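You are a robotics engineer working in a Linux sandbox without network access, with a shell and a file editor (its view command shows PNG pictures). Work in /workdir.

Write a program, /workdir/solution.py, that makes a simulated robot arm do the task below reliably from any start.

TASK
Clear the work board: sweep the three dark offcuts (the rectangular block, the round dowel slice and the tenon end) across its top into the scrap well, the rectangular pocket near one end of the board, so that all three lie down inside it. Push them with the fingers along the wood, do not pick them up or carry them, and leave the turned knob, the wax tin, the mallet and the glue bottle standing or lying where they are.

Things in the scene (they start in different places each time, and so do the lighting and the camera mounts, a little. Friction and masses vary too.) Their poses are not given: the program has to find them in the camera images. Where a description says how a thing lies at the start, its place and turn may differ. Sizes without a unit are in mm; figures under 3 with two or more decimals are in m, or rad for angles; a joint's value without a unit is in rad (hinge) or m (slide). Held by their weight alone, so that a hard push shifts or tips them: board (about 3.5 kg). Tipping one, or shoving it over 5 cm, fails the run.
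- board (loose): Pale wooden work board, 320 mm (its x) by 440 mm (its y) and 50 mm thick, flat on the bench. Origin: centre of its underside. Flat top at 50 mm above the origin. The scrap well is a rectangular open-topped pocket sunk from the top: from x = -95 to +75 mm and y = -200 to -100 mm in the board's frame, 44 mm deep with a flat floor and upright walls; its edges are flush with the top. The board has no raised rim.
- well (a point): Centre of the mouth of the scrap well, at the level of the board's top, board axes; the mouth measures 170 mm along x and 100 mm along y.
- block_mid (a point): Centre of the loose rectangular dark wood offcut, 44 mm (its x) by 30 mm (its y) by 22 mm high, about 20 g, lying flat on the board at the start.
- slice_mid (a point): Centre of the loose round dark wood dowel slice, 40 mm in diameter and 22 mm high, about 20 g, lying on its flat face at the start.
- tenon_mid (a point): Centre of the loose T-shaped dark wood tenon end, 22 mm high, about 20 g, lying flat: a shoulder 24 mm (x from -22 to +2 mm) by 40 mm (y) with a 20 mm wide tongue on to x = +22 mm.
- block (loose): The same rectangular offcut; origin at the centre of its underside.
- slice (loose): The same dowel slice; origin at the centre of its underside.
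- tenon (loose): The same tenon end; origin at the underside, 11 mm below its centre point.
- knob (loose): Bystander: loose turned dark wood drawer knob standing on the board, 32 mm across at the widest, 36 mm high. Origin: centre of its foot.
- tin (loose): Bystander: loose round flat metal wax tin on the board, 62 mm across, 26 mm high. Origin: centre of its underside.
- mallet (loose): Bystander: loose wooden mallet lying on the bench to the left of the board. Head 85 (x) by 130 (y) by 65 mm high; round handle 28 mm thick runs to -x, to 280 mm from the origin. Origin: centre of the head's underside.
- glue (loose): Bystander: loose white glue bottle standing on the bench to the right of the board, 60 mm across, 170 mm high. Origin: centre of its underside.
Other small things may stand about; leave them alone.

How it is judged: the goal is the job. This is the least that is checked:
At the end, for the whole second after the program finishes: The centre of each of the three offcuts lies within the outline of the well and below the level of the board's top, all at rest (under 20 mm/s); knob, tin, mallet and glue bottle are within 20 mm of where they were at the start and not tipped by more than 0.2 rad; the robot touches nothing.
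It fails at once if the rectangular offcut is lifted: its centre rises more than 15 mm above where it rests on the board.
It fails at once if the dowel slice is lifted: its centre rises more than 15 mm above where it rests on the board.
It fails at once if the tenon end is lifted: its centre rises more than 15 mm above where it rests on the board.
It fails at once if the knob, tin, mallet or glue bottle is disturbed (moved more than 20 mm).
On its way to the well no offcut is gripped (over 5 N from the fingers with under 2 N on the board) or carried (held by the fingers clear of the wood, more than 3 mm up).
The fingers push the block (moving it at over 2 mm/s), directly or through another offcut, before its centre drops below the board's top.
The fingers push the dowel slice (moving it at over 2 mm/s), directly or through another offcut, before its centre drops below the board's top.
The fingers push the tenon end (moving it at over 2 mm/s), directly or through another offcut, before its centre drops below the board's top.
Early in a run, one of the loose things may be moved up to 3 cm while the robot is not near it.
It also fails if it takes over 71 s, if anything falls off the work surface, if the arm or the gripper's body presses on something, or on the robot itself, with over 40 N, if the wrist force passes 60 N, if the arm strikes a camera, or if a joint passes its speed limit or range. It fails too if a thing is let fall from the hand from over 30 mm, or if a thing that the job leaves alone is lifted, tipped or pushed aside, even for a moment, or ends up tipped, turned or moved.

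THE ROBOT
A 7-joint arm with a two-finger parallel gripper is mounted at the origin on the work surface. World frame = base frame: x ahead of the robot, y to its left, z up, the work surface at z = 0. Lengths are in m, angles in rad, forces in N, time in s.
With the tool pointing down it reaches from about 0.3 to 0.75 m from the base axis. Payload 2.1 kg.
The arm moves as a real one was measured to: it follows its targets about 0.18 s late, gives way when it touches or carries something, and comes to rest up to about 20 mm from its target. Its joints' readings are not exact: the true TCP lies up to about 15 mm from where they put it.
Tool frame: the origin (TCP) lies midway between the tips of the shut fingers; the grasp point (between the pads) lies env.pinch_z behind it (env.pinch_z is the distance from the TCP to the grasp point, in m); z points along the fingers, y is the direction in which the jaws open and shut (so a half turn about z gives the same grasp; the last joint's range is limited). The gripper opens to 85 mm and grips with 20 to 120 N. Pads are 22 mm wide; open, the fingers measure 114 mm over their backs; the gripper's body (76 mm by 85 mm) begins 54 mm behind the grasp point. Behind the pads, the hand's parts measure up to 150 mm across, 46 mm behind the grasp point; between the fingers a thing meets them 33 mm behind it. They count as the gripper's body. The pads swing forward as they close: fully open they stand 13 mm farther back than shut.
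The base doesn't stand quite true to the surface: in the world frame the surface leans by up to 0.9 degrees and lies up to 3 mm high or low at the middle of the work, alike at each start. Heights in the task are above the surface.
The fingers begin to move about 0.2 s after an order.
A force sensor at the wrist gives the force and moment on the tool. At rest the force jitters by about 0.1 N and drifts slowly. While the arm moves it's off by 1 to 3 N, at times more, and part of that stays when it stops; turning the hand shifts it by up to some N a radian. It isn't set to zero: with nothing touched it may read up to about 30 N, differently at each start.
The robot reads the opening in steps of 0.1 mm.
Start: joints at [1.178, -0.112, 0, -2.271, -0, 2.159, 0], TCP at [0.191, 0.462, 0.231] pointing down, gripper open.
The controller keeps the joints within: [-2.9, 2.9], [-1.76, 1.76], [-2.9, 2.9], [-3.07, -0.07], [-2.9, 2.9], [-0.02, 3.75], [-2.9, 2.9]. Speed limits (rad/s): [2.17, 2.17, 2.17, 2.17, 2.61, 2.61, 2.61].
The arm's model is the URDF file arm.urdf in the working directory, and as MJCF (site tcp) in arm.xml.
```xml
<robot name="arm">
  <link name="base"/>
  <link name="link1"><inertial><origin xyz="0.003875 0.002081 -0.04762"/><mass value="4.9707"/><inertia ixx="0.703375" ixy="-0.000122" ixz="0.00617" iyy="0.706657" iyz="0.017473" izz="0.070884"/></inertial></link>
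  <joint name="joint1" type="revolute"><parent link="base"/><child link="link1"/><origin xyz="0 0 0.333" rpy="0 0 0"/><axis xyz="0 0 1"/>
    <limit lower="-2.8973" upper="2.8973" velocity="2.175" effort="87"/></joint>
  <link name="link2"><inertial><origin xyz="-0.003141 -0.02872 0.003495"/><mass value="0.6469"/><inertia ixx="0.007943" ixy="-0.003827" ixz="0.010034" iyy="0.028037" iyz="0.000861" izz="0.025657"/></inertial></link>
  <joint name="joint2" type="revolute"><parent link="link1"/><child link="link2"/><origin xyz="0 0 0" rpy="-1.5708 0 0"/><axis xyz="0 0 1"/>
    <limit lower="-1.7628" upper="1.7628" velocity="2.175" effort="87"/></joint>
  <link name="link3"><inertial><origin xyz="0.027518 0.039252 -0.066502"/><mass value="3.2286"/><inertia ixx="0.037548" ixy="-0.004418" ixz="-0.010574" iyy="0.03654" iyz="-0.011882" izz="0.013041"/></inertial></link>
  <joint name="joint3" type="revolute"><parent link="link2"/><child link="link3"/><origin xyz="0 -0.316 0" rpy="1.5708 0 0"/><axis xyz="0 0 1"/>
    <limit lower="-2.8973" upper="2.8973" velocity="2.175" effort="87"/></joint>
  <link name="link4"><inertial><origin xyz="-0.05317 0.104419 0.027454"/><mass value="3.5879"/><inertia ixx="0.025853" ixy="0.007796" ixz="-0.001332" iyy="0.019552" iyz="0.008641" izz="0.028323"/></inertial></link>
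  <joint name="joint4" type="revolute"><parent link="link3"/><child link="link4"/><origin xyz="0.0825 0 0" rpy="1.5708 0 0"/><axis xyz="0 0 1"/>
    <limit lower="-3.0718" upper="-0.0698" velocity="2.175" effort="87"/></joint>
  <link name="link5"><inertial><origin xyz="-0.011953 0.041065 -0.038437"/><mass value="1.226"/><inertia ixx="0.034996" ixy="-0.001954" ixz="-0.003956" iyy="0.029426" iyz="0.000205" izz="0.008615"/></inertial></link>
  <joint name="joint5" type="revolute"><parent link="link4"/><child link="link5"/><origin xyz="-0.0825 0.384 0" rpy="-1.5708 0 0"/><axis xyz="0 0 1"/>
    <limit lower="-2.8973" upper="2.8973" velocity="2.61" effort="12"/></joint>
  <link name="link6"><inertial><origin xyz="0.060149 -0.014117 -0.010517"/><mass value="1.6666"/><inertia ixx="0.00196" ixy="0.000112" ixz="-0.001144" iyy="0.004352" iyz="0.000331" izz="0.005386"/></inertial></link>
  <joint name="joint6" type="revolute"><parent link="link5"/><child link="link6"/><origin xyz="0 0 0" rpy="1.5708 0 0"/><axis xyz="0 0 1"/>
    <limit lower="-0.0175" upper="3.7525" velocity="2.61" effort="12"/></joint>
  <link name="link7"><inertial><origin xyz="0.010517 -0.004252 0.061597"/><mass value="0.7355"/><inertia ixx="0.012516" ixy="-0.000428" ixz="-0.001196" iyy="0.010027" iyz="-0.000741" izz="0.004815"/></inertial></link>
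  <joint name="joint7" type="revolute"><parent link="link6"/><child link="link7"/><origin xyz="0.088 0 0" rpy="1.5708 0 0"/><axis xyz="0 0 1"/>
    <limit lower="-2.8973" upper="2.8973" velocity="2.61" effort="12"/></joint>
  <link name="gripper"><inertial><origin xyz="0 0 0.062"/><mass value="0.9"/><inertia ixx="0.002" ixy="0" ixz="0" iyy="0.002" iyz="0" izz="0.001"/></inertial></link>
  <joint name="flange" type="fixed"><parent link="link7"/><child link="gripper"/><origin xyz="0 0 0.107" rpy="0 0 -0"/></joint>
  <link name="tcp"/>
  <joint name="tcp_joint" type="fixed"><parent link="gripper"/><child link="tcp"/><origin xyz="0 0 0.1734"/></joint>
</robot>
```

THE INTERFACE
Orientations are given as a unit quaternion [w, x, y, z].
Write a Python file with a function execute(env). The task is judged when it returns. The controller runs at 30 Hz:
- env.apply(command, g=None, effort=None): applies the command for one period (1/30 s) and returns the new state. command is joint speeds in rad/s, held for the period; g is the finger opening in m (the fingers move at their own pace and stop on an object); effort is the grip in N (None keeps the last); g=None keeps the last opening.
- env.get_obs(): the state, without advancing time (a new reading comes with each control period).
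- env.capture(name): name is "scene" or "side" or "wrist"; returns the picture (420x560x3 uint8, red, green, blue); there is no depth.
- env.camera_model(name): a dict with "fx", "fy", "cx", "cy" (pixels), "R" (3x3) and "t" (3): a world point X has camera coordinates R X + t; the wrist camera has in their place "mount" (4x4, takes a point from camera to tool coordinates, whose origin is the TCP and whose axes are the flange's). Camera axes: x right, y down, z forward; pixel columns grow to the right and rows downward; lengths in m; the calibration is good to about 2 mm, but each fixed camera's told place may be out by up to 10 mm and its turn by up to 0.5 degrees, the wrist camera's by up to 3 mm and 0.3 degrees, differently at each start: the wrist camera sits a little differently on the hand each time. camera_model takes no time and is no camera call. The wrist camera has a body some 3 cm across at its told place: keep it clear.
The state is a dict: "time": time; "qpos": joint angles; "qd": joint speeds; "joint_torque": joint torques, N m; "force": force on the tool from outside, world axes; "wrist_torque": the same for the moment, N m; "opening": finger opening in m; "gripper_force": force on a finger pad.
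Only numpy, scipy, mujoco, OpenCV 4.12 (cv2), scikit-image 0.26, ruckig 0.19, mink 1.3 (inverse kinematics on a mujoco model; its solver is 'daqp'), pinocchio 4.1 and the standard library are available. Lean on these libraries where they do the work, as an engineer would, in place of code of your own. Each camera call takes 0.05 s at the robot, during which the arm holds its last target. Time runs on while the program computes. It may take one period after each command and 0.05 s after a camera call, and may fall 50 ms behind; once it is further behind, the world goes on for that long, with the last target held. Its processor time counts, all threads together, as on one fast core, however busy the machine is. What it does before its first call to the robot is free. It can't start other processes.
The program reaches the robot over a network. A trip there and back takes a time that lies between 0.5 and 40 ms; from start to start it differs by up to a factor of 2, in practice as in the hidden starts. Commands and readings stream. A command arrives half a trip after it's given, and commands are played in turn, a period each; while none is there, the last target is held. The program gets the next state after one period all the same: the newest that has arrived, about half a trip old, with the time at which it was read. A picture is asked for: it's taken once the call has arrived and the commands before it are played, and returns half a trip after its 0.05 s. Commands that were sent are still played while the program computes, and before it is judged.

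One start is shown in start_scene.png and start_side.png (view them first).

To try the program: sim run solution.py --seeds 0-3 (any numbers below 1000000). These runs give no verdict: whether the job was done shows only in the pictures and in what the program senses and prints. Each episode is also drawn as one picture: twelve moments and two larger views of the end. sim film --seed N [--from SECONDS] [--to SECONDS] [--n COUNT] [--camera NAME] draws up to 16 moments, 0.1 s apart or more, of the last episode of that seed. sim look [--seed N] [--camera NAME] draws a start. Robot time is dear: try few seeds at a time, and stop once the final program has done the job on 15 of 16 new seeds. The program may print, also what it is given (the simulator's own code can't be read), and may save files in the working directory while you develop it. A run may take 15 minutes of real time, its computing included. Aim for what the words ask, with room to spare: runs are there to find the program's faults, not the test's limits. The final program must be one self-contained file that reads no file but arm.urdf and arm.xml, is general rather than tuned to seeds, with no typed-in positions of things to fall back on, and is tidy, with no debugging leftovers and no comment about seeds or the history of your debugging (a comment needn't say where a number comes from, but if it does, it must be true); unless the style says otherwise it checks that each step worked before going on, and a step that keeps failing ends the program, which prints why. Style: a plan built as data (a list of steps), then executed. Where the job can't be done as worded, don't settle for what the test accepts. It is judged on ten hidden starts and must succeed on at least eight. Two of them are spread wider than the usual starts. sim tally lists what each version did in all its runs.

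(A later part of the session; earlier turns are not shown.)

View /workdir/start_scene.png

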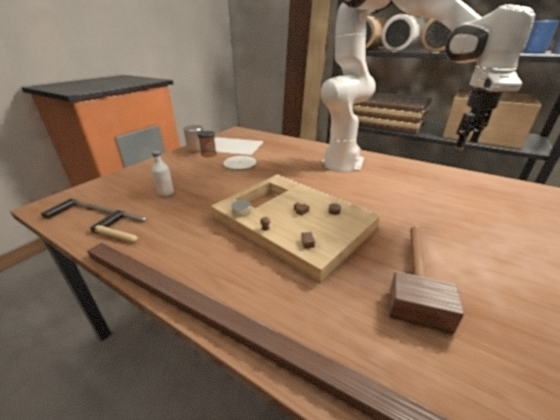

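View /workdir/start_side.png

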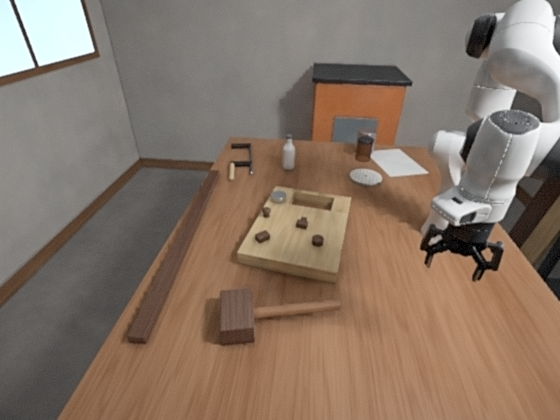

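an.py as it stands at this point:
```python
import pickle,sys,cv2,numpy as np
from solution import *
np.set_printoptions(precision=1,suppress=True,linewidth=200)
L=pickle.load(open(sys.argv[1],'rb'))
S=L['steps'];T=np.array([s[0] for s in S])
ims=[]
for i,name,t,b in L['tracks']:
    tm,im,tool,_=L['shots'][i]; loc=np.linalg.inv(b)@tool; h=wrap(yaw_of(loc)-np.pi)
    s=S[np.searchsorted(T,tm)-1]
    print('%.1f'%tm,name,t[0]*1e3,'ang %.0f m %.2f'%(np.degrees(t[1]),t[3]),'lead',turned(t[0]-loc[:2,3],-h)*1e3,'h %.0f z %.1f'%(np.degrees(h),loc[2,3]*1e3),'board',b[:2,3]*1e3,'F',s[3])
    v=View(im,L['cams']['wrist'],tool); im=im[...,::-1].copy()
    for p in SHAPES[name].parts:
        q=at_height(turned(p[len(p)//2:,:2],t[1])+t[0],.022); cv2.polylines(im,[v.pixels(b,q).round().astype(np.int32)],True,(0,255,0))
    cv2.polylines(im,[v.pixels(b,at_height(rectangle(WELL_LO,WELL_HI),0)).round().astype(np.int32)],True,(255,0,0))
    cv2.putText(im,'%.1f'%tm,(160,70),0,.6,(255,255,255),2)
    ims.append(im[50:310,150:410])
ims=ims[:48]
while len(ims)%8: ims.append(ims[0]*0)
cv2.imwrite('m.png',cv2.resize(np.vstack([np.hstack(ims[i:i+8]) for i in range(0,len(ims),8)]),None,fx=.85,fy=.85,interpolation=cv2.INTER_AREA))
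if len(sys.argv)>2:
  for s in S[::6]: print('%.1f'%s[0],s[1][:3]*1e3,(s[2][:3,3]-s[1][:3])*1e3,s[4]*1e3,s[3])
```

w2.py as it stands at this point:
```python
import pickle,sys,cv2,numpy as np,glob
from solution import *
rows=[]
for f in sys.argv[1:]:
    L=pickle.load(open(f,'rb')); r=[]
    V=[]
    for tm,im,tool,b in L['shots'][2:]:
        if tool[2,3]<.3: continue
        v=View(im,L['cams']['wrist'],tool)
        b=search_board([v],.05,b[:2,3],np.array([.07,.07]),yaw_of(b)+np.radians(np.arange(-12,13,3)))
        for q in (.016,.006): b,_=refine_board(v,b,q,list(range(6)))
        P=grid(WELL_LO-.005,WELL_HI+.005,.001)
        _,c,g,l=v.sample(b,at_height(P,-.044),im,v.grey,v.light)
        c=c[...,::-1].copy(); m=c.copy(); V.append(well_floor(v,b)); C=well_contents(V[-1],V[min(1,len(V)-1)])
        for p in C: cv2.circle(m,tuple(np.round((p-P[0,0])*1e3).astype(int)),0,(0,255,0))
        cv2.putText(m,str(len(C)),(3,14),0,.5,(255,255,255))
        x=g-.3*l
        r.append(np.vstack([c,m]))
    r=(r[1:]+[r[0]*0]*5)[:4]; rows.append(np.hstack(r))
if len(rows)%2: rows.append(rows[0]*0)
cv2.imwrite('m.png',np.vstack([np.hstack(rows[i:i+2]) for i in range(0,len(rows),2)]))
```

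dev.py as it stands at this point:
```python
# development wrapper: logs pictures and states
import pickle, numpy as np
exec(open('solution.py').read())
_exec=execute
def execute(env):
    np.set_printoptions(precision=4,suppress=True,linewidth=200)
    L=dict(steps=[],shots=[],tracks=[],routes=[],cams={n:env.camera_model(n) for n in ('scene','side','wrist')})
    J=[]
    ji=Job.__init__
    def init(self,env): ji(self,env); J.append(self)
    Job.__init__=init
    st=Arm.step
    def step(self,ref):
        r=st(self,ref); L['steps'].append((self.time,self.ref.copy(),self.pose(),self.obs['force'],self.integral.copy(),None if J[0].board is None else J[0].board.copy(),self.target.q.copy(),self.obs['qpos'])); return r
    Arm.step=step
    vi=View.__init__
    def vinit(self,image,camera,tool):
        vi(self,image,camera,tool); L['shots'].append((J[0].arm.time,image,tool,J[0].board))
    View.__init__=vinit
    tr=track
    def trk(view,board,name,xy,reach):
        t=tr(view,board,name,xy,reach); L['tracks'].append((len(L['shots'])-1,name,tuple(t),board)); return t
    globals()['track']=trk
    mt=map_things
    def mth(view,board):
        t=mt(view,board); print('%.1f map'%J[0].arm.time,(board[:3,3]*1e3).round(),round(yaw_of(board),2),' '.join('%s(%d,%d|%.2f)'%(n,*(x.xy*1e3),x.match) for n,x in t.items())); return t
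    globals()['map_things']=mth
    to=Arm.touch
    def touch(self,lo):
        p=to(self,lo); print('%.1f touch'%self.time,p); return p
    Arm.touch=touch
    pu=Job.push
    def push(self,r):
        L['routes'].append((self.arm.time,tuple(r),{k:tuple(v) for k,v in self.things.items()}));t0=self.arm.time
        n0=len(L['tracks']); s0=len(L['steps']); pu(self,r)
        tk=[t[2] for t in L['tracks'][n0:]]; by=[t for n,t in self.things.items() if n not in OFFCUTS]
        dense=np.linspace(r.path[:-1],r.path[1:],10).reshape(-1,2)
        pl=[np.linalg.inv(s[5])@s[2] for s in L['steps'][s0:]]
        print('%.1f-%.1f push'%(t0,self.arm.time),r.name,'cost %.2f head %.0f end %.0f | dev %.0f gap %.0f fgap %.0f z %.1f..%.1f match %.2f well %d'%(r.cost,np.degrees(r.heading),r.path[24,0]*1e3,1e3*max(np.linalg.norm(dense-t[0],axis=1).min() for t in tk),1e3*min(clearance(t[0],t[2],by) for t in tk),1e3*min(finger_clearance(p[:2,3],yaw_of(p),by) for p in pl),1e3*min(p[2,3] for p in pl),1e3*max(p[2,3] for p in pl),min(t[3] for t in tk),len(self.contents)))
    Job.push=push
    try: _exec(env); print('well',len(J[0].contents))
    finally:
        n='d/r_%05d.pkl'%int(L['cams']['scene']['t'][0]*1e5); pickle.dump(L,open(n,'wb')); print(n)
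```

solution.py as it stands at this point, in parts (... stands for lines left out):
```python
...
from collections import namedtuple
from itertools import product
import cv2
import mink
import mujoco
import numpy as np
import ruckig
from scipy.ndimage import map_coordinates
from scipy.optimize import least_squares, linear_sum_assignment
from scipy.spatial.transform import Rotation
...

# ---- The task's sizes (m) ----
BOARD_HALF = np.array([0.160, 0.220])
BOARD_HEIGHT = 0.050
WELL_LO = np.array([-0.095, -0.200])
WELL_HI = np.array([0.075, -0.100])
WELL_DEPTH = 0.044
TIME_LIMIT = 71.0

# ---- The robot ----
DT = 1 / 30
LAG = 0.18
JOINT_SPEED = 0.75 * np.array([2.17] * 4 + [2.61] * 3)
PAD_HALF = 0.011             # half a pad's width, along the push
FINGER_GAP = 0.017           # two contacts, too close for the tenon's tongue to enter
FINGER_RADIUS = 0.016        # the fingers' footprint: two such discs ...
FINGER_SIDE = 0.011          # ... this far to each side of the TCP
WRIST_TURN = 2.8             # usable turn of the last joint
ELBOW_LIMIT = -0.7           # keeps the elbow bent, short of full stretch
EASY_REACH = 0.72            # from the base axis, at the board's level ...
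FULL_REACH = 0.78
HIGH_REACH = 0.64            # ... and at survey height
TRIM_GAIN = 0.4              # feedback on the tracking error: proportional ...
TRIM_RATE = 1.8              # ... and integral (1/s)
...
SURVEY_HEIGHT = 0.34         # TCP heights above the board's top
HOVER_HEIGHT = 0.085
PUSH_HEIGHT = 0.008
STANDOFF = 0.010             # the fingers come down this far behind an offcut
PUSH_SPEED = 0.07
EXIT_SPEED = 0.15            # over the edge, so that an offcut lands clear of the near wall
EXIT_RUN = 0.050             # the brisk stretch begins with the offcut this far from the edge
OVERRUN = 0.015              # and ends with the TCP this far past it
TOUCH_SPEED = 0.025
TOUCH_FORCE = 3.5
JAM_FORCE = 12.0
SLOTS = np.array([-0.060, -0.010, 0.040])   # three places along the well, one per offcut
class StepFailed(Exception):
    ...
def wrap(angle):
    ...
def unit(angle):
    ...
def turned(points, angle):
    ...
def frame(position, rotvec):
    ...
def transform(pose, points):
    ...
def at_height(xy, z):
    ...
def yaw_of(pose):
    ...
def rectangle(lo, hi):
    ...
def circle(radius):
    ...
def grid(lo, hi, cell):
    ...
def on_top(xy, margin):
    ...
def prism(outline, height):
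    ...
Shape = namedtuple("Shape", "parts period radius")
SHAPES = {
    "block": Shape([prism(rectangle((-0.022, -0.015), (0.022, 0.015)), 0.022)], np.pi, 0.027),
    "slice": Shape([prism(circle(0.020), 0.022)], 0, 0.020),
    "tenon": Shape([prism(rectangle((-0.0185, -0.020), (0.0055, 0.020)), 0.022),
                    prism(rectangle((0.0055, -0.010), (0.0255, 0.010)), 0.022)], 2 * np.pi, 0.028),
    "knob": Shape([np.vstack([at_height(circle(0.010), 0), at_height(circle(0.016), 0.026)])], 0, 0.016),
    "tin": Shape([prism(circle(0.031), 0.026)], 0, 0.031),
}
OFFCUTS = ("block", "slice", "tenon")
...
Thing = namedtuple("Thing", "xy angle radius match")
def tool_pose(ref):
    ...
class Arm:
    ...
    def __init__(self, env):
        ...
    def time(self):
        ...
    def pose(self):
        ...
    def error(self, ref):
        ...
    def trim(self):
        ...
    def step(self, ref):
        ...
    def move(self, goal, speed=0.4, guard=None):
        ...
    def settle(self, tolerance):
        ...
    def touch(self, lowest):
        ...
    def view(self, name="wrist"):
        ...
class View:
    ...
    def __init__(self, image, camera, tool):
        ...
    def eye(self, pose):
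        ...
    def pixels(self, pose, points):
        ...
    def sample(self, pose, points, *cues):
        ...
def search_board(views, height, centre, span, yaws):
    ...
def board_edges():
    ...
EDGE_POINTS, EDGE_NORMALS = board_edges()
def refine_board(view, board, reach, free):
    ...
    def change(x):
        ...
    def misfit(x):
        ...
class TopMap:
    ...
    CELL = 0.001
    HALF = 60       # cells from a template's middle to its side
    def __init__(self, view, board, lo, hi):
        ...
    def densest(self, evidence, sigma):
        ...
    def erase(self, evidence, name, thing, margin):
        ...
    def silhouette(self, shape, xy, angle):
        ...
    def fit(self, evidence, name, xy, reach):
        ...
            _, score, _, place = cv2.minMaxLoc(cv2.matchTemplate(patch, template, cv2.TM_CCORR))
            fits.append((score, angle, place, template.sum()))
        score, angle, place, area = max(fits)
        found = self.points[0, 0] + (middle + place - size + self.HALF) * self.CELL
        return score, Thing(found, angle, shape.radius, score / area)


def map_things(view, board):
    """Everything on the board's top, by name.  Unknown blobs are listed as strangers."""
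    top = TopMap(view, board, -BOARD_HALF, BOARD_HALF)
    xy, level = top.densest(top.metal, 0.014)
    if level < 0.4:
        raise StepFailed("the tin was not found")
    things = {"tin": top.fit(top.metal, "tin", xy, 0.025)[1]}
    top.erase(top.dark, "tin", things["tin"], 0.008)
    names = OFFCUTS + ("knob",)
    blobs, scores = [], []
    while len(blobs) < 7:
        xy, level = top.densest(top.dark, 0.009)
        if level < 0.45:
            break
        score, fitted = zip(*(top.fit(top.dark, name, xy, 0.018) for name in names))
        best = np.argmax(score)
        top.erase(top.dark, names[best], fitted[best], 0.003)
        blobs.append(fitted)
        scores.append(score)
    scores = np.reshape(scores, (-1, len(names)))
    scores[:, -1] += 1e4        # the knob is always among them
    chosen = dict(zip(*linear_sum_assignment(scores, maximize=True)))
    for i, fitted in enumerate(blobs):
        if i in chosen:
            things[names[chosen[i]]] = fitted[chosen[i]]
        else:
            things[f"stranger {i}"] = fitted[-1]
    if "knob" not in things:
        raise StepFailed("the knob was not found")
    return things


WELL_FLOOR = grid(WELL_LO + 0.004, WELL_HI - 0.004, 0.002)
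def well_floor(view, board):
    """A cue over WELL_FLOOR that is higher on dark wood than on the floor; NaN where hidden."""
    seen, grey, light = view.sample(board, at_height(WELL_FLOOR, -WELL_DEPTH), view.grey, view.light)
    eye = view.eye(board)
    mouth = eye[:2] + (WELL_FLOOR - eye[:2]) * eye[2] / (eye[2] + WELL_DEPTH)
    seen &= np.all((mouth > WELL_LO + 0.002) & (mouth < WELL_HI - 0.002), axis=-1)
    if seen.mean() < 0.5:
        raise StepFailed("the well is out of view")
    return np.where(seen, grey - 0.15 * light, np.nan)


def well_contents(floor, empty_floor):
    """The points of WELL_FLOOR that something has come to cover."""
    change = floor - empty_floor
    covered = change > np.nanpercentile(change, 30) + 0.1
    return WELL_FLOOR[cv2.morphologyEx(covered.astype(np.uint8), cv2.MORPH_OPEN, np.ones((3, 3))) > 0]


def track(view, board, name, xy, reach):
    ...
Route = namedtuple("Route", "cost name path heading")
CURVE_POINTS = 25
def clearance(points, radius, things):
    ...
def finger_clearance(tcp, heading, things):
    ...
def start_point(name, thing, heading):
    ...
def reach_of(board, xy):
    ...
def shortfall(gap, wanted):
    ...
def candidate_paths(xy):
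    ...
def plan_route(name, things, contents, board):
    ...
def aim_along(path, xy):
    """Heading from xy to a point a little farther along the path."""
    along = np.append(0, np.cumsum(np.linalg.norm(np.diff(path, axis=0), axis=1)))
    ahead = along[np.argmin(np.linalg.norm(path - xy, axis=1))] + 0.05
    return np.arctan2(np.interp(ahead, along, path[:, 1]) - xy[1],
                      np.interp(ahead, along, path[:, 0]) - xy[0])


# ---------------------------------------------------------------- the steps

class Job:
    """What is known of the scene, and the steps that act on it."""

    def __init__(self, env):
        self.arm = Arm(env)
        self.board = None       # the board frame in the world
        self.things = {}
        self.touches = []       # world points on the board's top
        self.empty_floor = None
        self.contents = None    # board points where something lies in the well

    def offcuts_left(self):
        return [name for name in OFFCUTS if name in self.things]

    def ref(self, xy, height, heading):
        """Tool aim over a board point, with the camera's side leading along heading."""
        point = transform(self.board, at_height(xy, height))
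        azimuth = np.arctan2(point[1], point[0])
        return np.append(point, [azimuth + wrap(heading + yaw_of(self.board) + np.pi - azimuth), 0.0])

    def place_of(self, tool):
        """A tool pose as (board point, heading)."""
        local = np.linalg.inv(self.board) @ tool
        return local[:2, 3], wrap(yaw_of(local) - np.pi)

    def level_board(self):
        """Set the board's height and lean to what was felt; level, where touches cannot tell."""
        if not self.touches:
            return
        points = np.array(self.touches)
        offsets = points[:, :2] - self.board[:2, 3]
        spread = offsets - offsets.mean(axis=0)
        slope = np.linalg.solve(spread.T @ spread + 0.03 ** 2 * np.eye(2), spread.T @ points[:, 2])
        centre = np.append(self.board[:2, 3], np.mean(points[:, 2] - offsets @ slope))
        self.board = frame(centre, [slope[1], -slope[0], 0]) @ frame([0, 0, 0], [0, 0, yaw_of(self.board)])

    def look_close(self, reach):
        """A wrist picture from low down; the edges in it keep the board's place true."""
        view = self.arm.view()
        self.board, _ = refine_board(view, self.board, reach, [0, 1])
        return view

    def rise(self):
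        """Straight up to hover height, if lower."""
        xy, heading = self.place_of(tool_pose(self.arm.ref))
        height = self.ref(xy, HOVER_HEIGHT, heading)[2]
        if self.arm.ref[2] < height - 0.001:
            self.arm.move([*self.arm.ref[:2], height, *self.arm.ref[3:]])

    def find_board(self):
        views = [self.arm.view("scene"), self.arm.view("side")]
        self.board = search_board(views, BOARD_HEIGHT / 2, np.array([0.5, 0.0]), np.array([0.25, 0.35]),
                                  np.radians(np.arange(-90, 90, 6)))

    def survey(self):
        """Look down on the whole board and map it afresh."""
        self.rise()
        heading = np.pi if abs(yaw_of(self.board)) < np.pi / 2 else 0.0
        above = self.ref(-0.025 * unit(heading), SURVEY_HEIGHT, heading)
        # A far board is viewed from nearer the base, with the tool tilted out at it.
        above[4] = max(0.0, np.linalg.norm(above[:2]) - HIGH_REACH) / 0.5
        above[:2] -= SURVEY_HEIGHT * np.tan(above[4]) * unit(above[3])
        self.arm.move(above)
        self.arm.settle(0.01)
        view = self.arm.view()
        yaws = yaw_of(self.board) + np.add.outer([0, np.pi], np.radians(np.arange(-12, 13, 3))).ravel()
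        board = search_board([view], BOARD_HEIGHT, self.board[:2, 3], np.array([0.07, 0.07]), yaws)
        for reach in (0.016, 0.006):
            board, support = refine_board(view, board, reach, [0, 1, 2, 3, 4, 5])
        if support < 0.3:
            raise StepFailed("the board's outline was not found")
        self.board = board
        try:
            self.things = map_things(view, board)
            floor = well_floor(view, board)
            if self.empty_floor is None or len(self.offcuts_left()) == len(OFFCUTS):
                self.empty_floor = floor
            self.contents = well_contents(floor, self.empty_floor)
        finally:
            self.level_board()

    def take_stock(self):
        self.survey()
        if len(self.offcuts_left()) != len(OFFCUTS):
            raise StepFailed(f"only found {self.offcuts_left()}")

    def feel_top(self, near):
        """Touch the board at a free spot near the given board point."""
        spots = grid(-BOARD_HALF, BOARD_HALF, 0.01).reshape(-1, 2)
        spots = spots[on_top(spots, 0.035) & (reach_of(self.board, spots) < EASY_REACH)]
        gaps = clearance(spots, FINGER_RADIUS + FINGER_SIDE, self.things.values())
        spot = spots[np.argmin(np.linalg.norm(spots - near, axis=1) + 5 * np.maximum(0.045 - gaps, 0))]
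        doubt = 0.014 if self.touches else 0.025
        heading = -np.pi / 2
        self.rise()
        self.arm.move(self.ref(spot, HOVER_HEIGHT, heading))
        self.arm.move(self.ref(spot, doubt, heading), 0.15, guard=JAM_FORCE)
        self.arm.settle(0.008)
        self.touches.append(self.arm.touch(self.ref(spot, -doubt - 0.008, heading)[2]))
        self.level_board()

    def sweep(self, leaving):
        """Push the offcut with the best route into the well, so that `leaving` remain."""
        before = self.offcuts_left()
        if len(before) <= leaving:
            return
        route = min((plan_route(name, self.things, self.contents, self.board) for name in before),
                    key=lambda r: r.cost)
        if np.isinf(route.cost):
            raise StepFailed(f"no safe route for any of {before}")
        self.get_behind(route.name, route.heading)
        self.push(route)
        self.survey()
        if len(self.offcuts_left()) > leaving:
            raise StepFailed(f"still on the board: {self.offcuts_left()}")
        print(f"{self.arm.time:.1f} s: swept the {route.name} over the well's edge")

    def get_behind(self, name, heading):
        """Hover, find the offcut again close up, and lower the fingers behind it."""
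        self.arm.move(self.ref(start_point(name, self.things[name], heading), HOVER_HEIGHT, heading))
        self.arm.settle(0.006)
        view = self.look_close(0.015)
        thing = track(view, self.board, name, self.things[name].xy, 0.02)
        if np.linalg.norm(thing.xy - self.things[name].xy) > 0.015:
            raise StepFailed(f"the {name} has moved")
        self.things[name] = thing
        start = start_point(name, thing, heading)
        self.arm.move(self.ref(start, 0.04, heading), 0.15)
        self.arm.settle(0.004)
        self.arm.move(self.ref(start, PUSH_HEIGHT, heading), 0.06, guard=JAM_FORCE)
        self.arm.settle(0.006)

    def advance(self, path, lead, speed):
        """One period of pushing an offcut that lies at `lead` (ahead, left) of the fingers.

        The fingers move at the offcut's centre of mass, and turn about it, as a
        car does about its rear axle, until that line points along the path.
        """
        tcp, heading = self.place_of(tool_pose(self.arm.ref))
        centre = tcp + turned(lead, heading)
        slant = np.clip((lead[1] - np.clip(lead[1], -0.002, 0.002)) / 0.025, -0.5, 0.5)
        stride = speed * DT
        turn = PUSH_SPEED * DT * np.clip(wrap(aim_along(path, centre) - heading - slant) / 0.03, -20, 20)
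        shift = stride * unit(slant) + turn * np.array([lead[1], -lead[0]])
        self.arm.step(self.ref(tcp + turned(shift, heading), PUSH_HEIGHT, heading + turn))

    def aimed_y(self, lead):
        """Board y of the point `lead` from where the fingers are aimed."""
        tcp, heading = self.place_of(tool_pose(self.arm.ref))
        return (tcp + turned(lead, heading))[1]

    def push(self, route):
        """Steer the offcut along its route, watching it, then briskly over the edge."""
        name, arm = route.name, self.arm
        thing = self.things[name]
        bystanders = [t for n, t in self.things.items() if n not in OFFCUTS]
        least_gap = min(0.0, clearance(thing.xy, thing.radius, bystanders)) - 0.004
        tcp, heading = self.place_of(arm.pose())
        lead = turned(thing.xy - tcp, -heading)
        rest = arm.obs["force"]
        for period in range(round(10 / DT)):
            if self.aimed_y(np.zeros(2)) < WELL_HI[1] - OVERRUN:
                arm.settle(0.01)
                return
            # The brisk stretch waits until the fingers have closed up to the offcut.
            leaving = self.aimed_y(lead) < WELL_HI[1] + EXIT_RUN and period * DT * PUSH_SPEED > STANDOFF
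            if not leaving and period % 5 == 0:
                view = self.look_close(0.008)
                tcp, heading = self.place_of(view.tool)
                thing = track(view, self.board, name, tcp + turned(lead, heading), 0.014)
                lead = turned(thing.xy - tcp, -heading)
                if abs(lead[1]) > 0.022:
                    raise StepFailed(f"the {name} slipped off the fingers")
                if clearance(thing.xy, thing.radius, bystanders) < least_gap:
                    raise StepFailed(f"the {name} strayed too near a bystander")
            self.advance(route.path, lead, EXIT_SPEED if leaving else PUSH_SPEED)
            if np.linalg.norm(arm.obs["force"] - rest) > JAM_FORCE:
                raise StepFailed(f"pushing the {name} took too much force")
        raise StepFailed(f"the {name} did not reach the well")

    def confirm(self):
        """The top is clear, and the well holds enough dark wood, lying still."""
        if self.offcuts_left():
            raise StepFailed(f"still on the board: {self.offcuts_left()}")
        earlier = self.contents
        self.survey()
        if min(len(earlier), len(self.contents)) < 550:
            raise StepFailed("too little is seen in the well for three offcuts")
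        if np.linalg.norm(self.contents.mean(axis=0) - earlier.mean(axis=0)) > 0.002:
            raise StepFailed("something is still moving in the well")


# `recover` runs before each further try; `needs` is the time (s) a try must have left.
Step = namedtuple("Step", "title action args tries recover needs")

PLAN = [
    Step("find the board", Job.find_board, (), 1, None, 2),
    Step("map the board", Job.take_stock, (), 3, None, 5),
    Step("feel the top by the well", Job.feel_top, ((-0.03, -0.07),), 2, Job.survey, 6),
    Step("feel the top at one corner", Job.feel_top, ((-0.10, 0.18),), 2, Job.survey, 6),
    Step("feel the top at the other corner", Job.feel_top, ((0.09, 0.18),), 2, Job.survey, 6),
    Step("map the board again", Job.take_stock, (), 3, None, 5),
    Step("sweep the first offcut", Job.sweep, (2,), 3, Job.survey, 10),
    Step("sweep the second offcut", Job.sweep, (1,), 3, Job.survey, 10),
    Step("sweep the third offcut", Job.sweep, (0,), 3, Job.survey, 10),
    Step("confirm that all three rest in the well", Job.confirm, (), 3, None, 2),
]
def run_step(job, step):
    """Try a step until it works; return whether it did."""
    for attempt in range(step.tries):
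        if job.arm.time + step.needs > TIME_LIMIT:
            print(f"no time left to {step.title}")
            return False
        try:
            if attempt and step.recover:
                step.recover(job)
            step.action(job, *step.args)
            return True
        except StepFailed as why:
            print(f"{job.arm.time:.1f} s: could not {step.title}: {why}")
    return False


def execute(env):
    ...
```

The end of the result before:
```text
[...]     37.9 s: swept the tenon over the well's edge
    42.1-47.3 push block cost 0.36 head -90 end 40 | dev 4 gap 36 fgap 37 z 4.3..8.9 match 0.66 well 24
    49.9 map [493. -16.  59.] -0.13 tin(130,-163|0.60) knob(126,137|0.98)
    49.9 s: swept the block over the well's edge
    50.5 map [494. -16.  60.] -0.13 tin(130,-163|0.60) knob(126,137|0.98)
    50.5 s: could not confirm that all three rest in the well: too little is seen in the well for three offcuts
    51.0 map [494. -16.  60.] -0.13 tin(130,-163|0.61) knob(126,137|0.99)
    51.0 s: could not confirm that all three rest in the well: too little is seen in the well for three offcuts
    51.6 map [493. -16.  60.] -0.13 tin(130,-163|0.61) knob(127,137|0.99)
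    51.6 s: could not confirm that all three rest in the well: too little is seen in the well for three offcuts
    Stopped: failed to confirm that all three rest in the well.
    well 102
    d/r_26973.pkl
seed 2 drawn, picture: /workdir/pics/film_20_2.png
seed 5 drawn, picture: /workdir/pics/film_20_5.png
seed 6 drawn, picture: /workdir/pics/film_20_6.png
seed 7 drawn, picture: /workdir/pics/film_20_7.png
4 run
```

```bash
cd /workdir; python an.py d/r_26973.pkl | sed -n 1,34p; cp m.png m2.png; python w2.py d/r_28105.pkl d/r_29020.pkl d/r_24856.pkl d/r_26973.pkl
```

View /workdir/m.png

View /workdir/m2.png

```text
19.2 slice [ 27. -42.] ang 0 m 0.92 lead [40.5 -2.6] h -70 z 82.2 board [493.2 -14.8] F [ 0.5 -3.1  0.4]
21.4 slice [ 24.9 -41.6] ang 0 m 0.87 lead [39.2 -0.7] h -70 z 3.8 board [493.3 -14.2] F [ 0.3 -2.8 -0.4]
27.4 tenon [-63. 151.] ang 75 m 0.92 lead [46.7 -9. ] h -90 z 84.0 board [488.4  -9. ] F [ 0.9 -3.6  0.4]
29.6 tenon [-63.5 151.9] ang 75 m 0.88 lead [46.4 -0.9] h -90 z 3.7 board [487.8  -9. ] F [ 1.1 -3.2  0.2]
29.8 tenon [-64.1 150.8] ang 75 m 0.88 lead [47.3 -1.9] h -90 z 3.9 board [487.9  -9. ] F [ 0.8 -3.4  0.6]
30.0 tenon [-63.9 147.9] ang 75 m 0.86 lead [43.3 -2.9] h -90 z 4.1 board [487.8  -9. ] F [ 1.2 -3.   0.7]
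30.3 tenon [-66.5 139.8] ang 60 m 0.76 lead [34.3 -5.6] h -88 z 5.0 board [488.1  -9. ] F [ 1.5 -3.7  0.3]
30.5 tenon [-72.1 129.4] ang 60 m 0.72 lead [32.  -9.5] h -85 z 6.2 board [488.6  -9.1] F [ 1.1 -2.8  1.2]
30.7 tenon [-77.5 120.7] ang 60 m 0.67 lead [ 29.4 -12. ] h -79 z 6.3 board [489.5  -9.2] F [ 1.2 -2.8  0.6]
30.9 tenon [-80.6 109.5] ang 60 m 0.64 lead [ 27.2 -12.3] h -71 z 6.3 board [490.6  -9.3] F [ 0.6 -3.   0.6]
31.2 tenon [-82.2  96. ] ang 60 m 0.64 lead [ 28.1 -12.8] h -63 z 7.0 board [491.   -9.4] F [-0.  -3.4  1.4]
31.4 tenon [-82.  84.] ang 75 m 0.66 lead [ 28.1 -12.8] h -56 z 7.6 board [491.7  -9.5] F [-0.6 -2.5  0.2]
31.6 tenon [-79.6  72. ] ang 75 m 0.67 lead [ 28.1 -12.8] h -52 z 7.6 board [491.7  -9.5] F [-0.8 -2.5  0.5]
31.9 tenon [-76.6  60.6] ang 75 m 0.67 lead [ 28.1 -12.8] h -50 z 7.7 board [491.7  -9.5] F [-1.2 -2.3  0.3]
32.1 tenon [-73.5  49.4] ang 75 m 0.67 lead [ 28.1 -12.8] h -49 z 7.8 board [491.7  -9.5] F [-1.3 -2.4  0.8]
32.3 tenon [-70.4  38.4] ang 75 m 0.68 lead [ 28.1 -12.8] h -50 z 8.0 board [491.7  -9.5] F [-0.7 -2.3 -0.2]
32.6 tenon [-67.8  27. ] ang 75 m 0.68 lead [ 28.1 -12.8] h -52 z 8.1 board [491.7  -9.5] F [-1.1 -1.4  0.6]
32.8 tenon [-65.5  14.9] ang 75 m 0.68 lead [ 28.1 -12.8] h -53 z 8.2 board [491.7  -9.5] F [-0.8 -2.4  0.3]
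33.0 tenon [-63.6   2.9] ang 75 m 0.67 lead [ 28.1 -12.8] h -55 z 8.3 board [491.7  -9.5] F [-0.5 -2.4  0.2]
33.2 tenon [-62.6  -1.2] ang 75 m 0.66 lead [ 27.3 -12.3] h -58 z 8.5 board [491.  -16.4] F [-0.5 -2.3 -0. ]
33.5 tenon [-63.  -13.2] ang 75 m 0.64 lead [ 27.6 -13.6] h -60 z 8.6 board [491.  -16.4] F [ 0.  -2.7  0.2]
33.7 tenon [-62.3 -23.4] ang 60 m 0.65 lead [ 28.1 -12.7] h -62 z 8.7 board [491.9 -17.5] F [-1.3 -2.8 -0.2]
33.9 tenon [-61.7 -34.1] ang 60 m 0.66 lead [ 28.1 -12.7] h -63 z 8.8 board [491.8 -17.6] F [-1.1 -2.4  0.7]
40.1 block [ 47. 145.] ang 165 m 0.95 lead [36.8 -3.7] h -90 z 86.6 board [490.3 -10.3] F [ 1.  -3.9  0.8]
42.1 block [ 45. 144.] ang 165 m 0.93 lead [41.2 -0.4] h -90 z 4.3 board [490.3 -10.3] F [ 0.8 -3.6  0.1]
42.4 block [ 45.8 143.1] ang 165 m 0.93 lead [41.2 -0.4] h -90 z 4.4 board [490.3 -10.3] F [ 0.6 -3.5  0.7]
42.6 block [ 45.2 140.7] ang 165 m 0.83 lead [34.2 -4.5] h -91 z 4.7 board [490.3 -10.3] F [ 0.9 -3.5  0.3]
42.8 block [ 48.7 130. ] ang 180 m 0.71 lead [30.2 -2.5] h -90 z 5.2 board [490.3 -10.3] F [ 0.9 -2.4  0.3]
43.1 block [ 49.5 119.9] ang 180 m 0.66 lead [28.4  1.6] h -88 z 6.0 board [490.3 -10.3] F [ 0.9 -3.3  0.2]
43.3 block [ 47.6 108.4] ang 180 m 0.68 lead [28.3  0.6] h -88 z 7.1 board [490.3 -10.3] F [ 1.4 -3.   0.4]
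43.5 block [49.5 95.6] ang 180 m 0.68 lead [28.3  0.6] h -89 z 7.1 board [489.8 -10.2] F [ 1.3 -3.7  0.6]
43.8 block [49.6 83.6] ang 180 m 0.68 lead [28.3  0.6] h -90 z 6.9 board [489.9 -10.2] F [ 1.1 -3.2  0.1]
44.0 block [48.4 72.1] ang 180 m 0.70 lead [28.3  0.6] h -91 z 7.2 board [490.3 -10.3] F [ 1.1 -3.8  0. ]
44.2 block [47.5 60.4] ang 180 m 0.70 lead [28.3  0.6] h -93 z 7.5 board [490.3 -10.3] F [ 1.3 -3.6  0.5]
```

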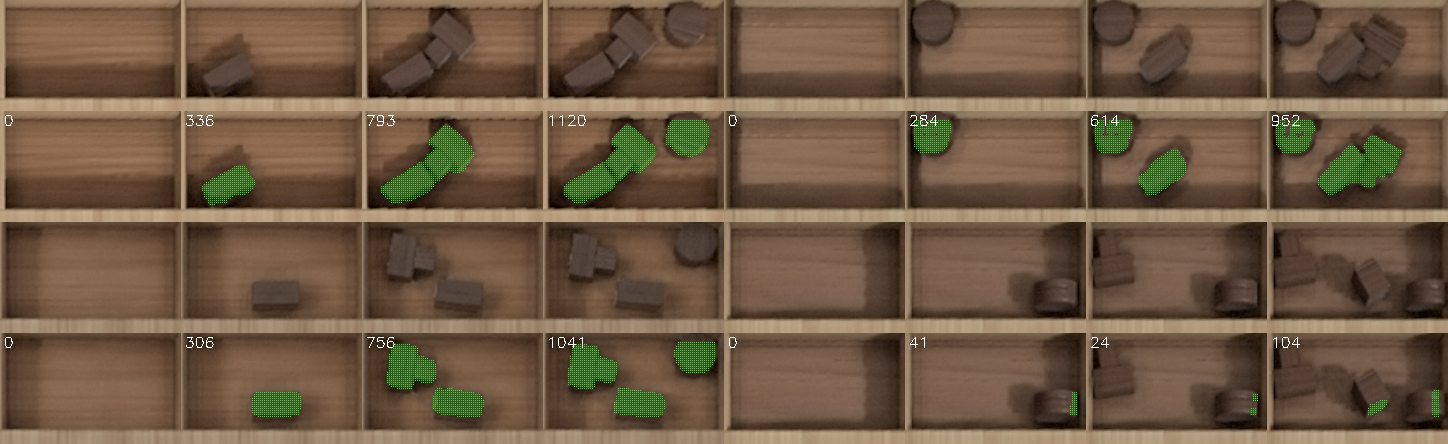

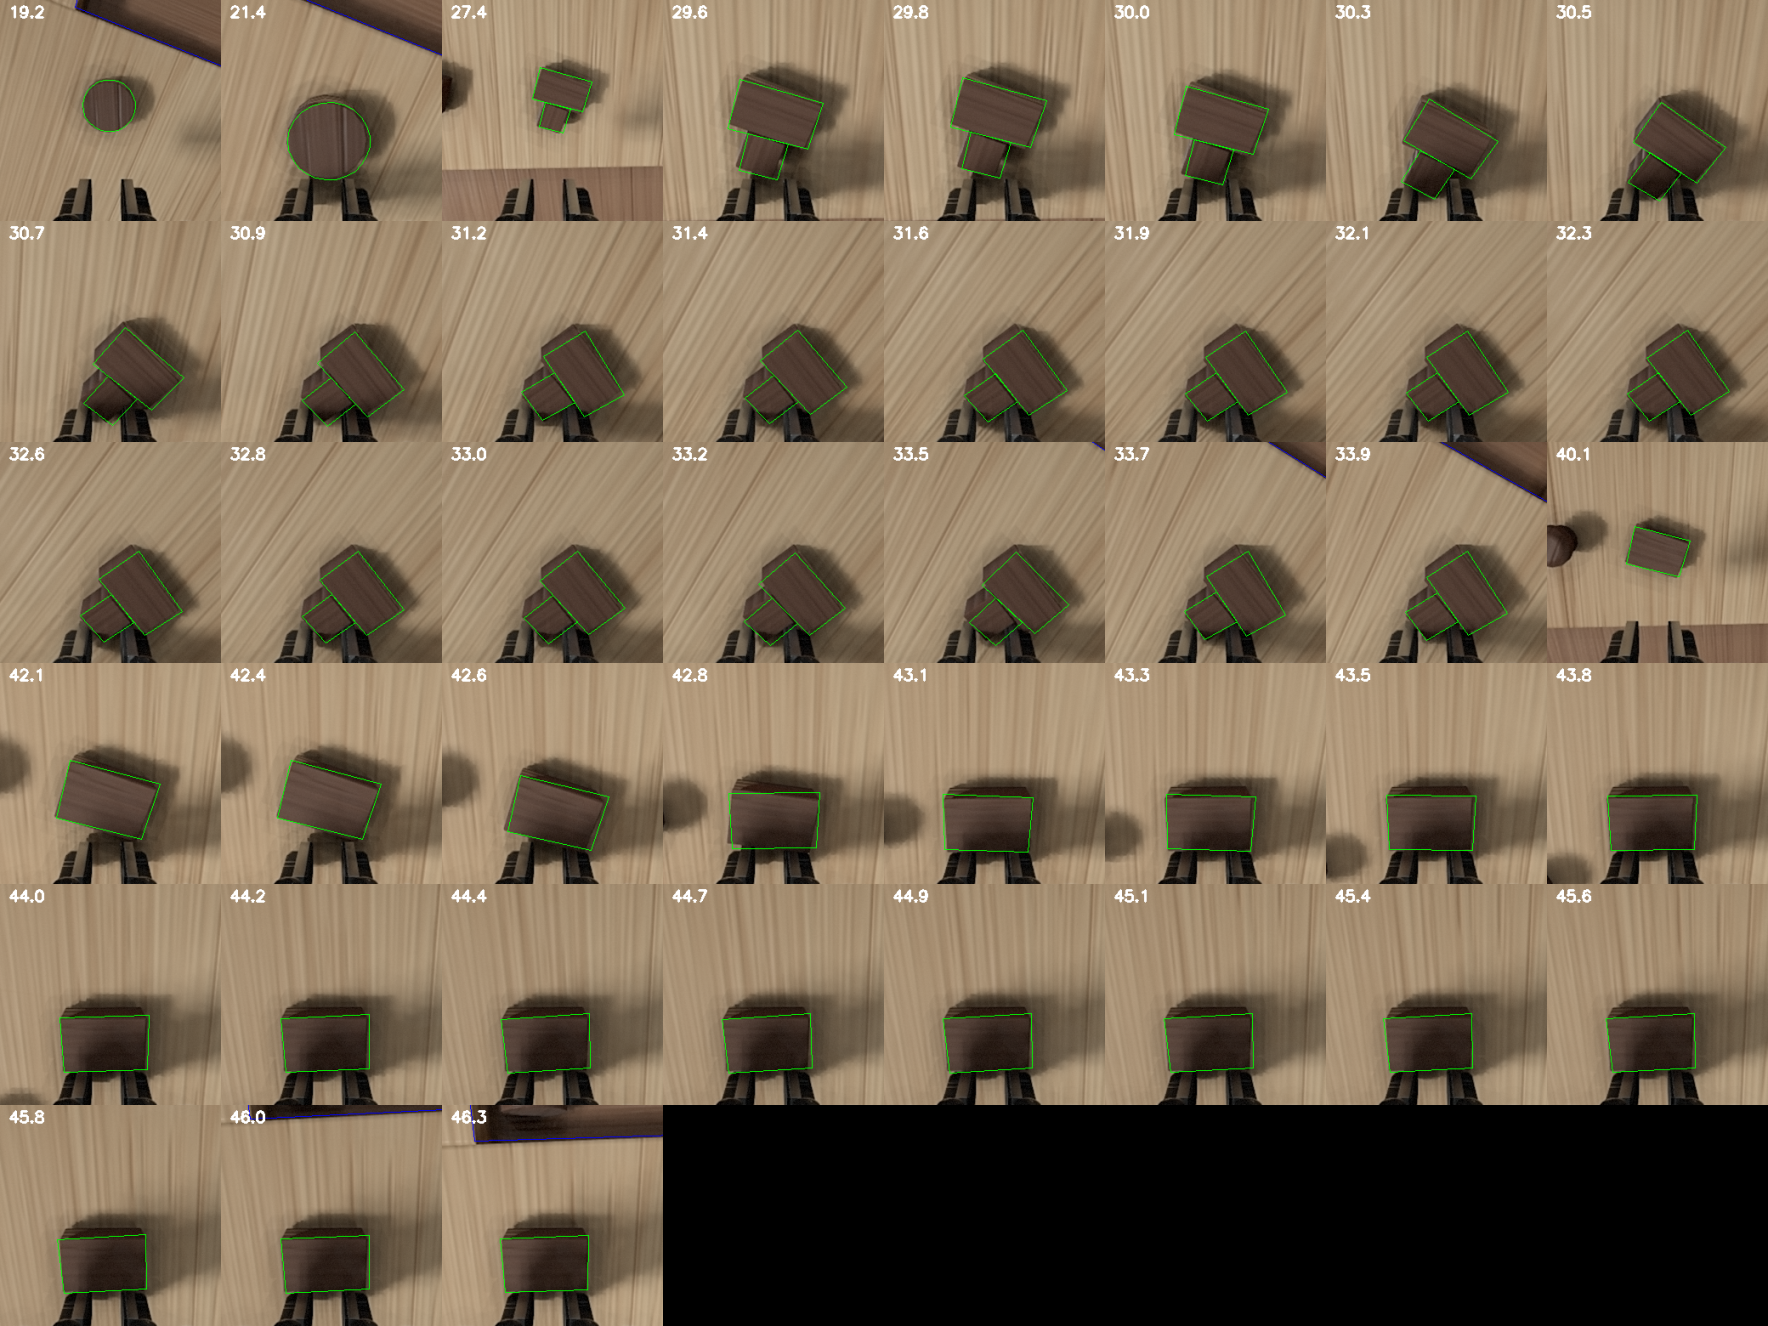

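```bash
cd /workdir; python - <<'E'
s=open('solution.py').read()
def rep(a,b,n=1):
    global s
    assert s.count(a)==n,(a,s.count(a)); s=s.replace(a,b)
rep('''"""A cue over WELL_FLOOR that is higher on dark wood than on the floor; NaN where hidden."""''','''"""Greyness and darkness over WELL_FLOOR; NaN where the floor cannot be seen."""''')
rep("np.where(seen, grey - 0.15 * light, np.nan)","np.where(seen, [grey, -0.35 * light], np.nan)")
rep("""    covered = change > np.nanpercentile(change, 30) + 0.1
""","""    change -= np.nanpercentile(change, 35, axis=(1, 2), keepdims=True)      # exposure
    covered = np.maximum(change, 0).sum(axis=0) > 0.11
""")
rep("def map_things(view, board):","def map_things(view, board, known_knob=None):")
rep("""    scores[:, -1] += 1e4        # the knob is always among them
""","""    for score, fitted in zip(scores, blobs):
        # One blob must be the knob, and for preference the one where it last stood.
        stayed = known_knob is not None and np.linalg.norm(fitted[-1].xy - known_knob.xy) < 0.01
        score[-1] += 2e4 if stayed else 1e4
""")
rep("self.things = map_things(view, board)","self.things = map_things(view, board, self.things.get(\"knob\"))")
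rep("""        self.survey()
        if len(self.offcuts_left()) != len(OFFCUTS):
""","""        self.things = {}
        self.survey()
        if len(self.offcuts_left()) != len(OFFCUTS):
""")
rep("TIME_LIMIT = 71.0\n","DEADLINE = 69.0              # s; leaves a margin to the 71 s allowed\n")
rep("TIME_LIMIT","DEADLINE")
rep('''        self.rise()
        heading = np.pi if''','''        self.rise()
        if self.arm.time > DEADLINE - 3:
            raise StepFailed("no time left to look at the board")
        heading = np.pi if''')
rep("Job.survey, 10)","Job.survey, 7)",3)
rep("view = self.look_close(0.008)","view = self.look_close(0.012)")
open('solution.py','w').write(s)
d=open('dev.py').read()
d=d.replace("def mth(view,board):","def mth(view,board,k):").replace("mt(view,board)","mt(view,board,k)")
open('dev.py','w').write(d)
import pickle,numpy as np,glob
np.set_printoptions(precision=1,suppress=True,linewidth=200)
for f in glob.glob('d/r_*'):
    S=pickle.load(open(f,'rb'))['steps']; F=np.array([s[3] for s in S]); 
    from scipy.ndimage import median_filter
    D=np.linalg.norm(F-median_filter(F,(41,1)),axis=1); print(f,[(round(S[i][0],1),round(D[i])) for i in range(1,len(D)-1) if D[i]>6 and D[i]==D[max(0,i-15):i+15].max()])
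E
python w2.py d/r_28105.pkl d/r_29020.pkl d/r_24856.pkl d/r_26973.pkl
```

View /workdir/m.png

```text
d/r_26973.pkl [(6.5, 12), (10.2, 29), (14.1, 13)]
d/r_28105.pkl [(6.7, 10), (10.7, 8), (14.2, 12)]
d/r_24856.pkl [(6.5, 14), (10.0, 21), (13.8, 11)]
d/r_29020.pkl [(6.3, 14), (10.0, 13), (13.7, 7)]
```

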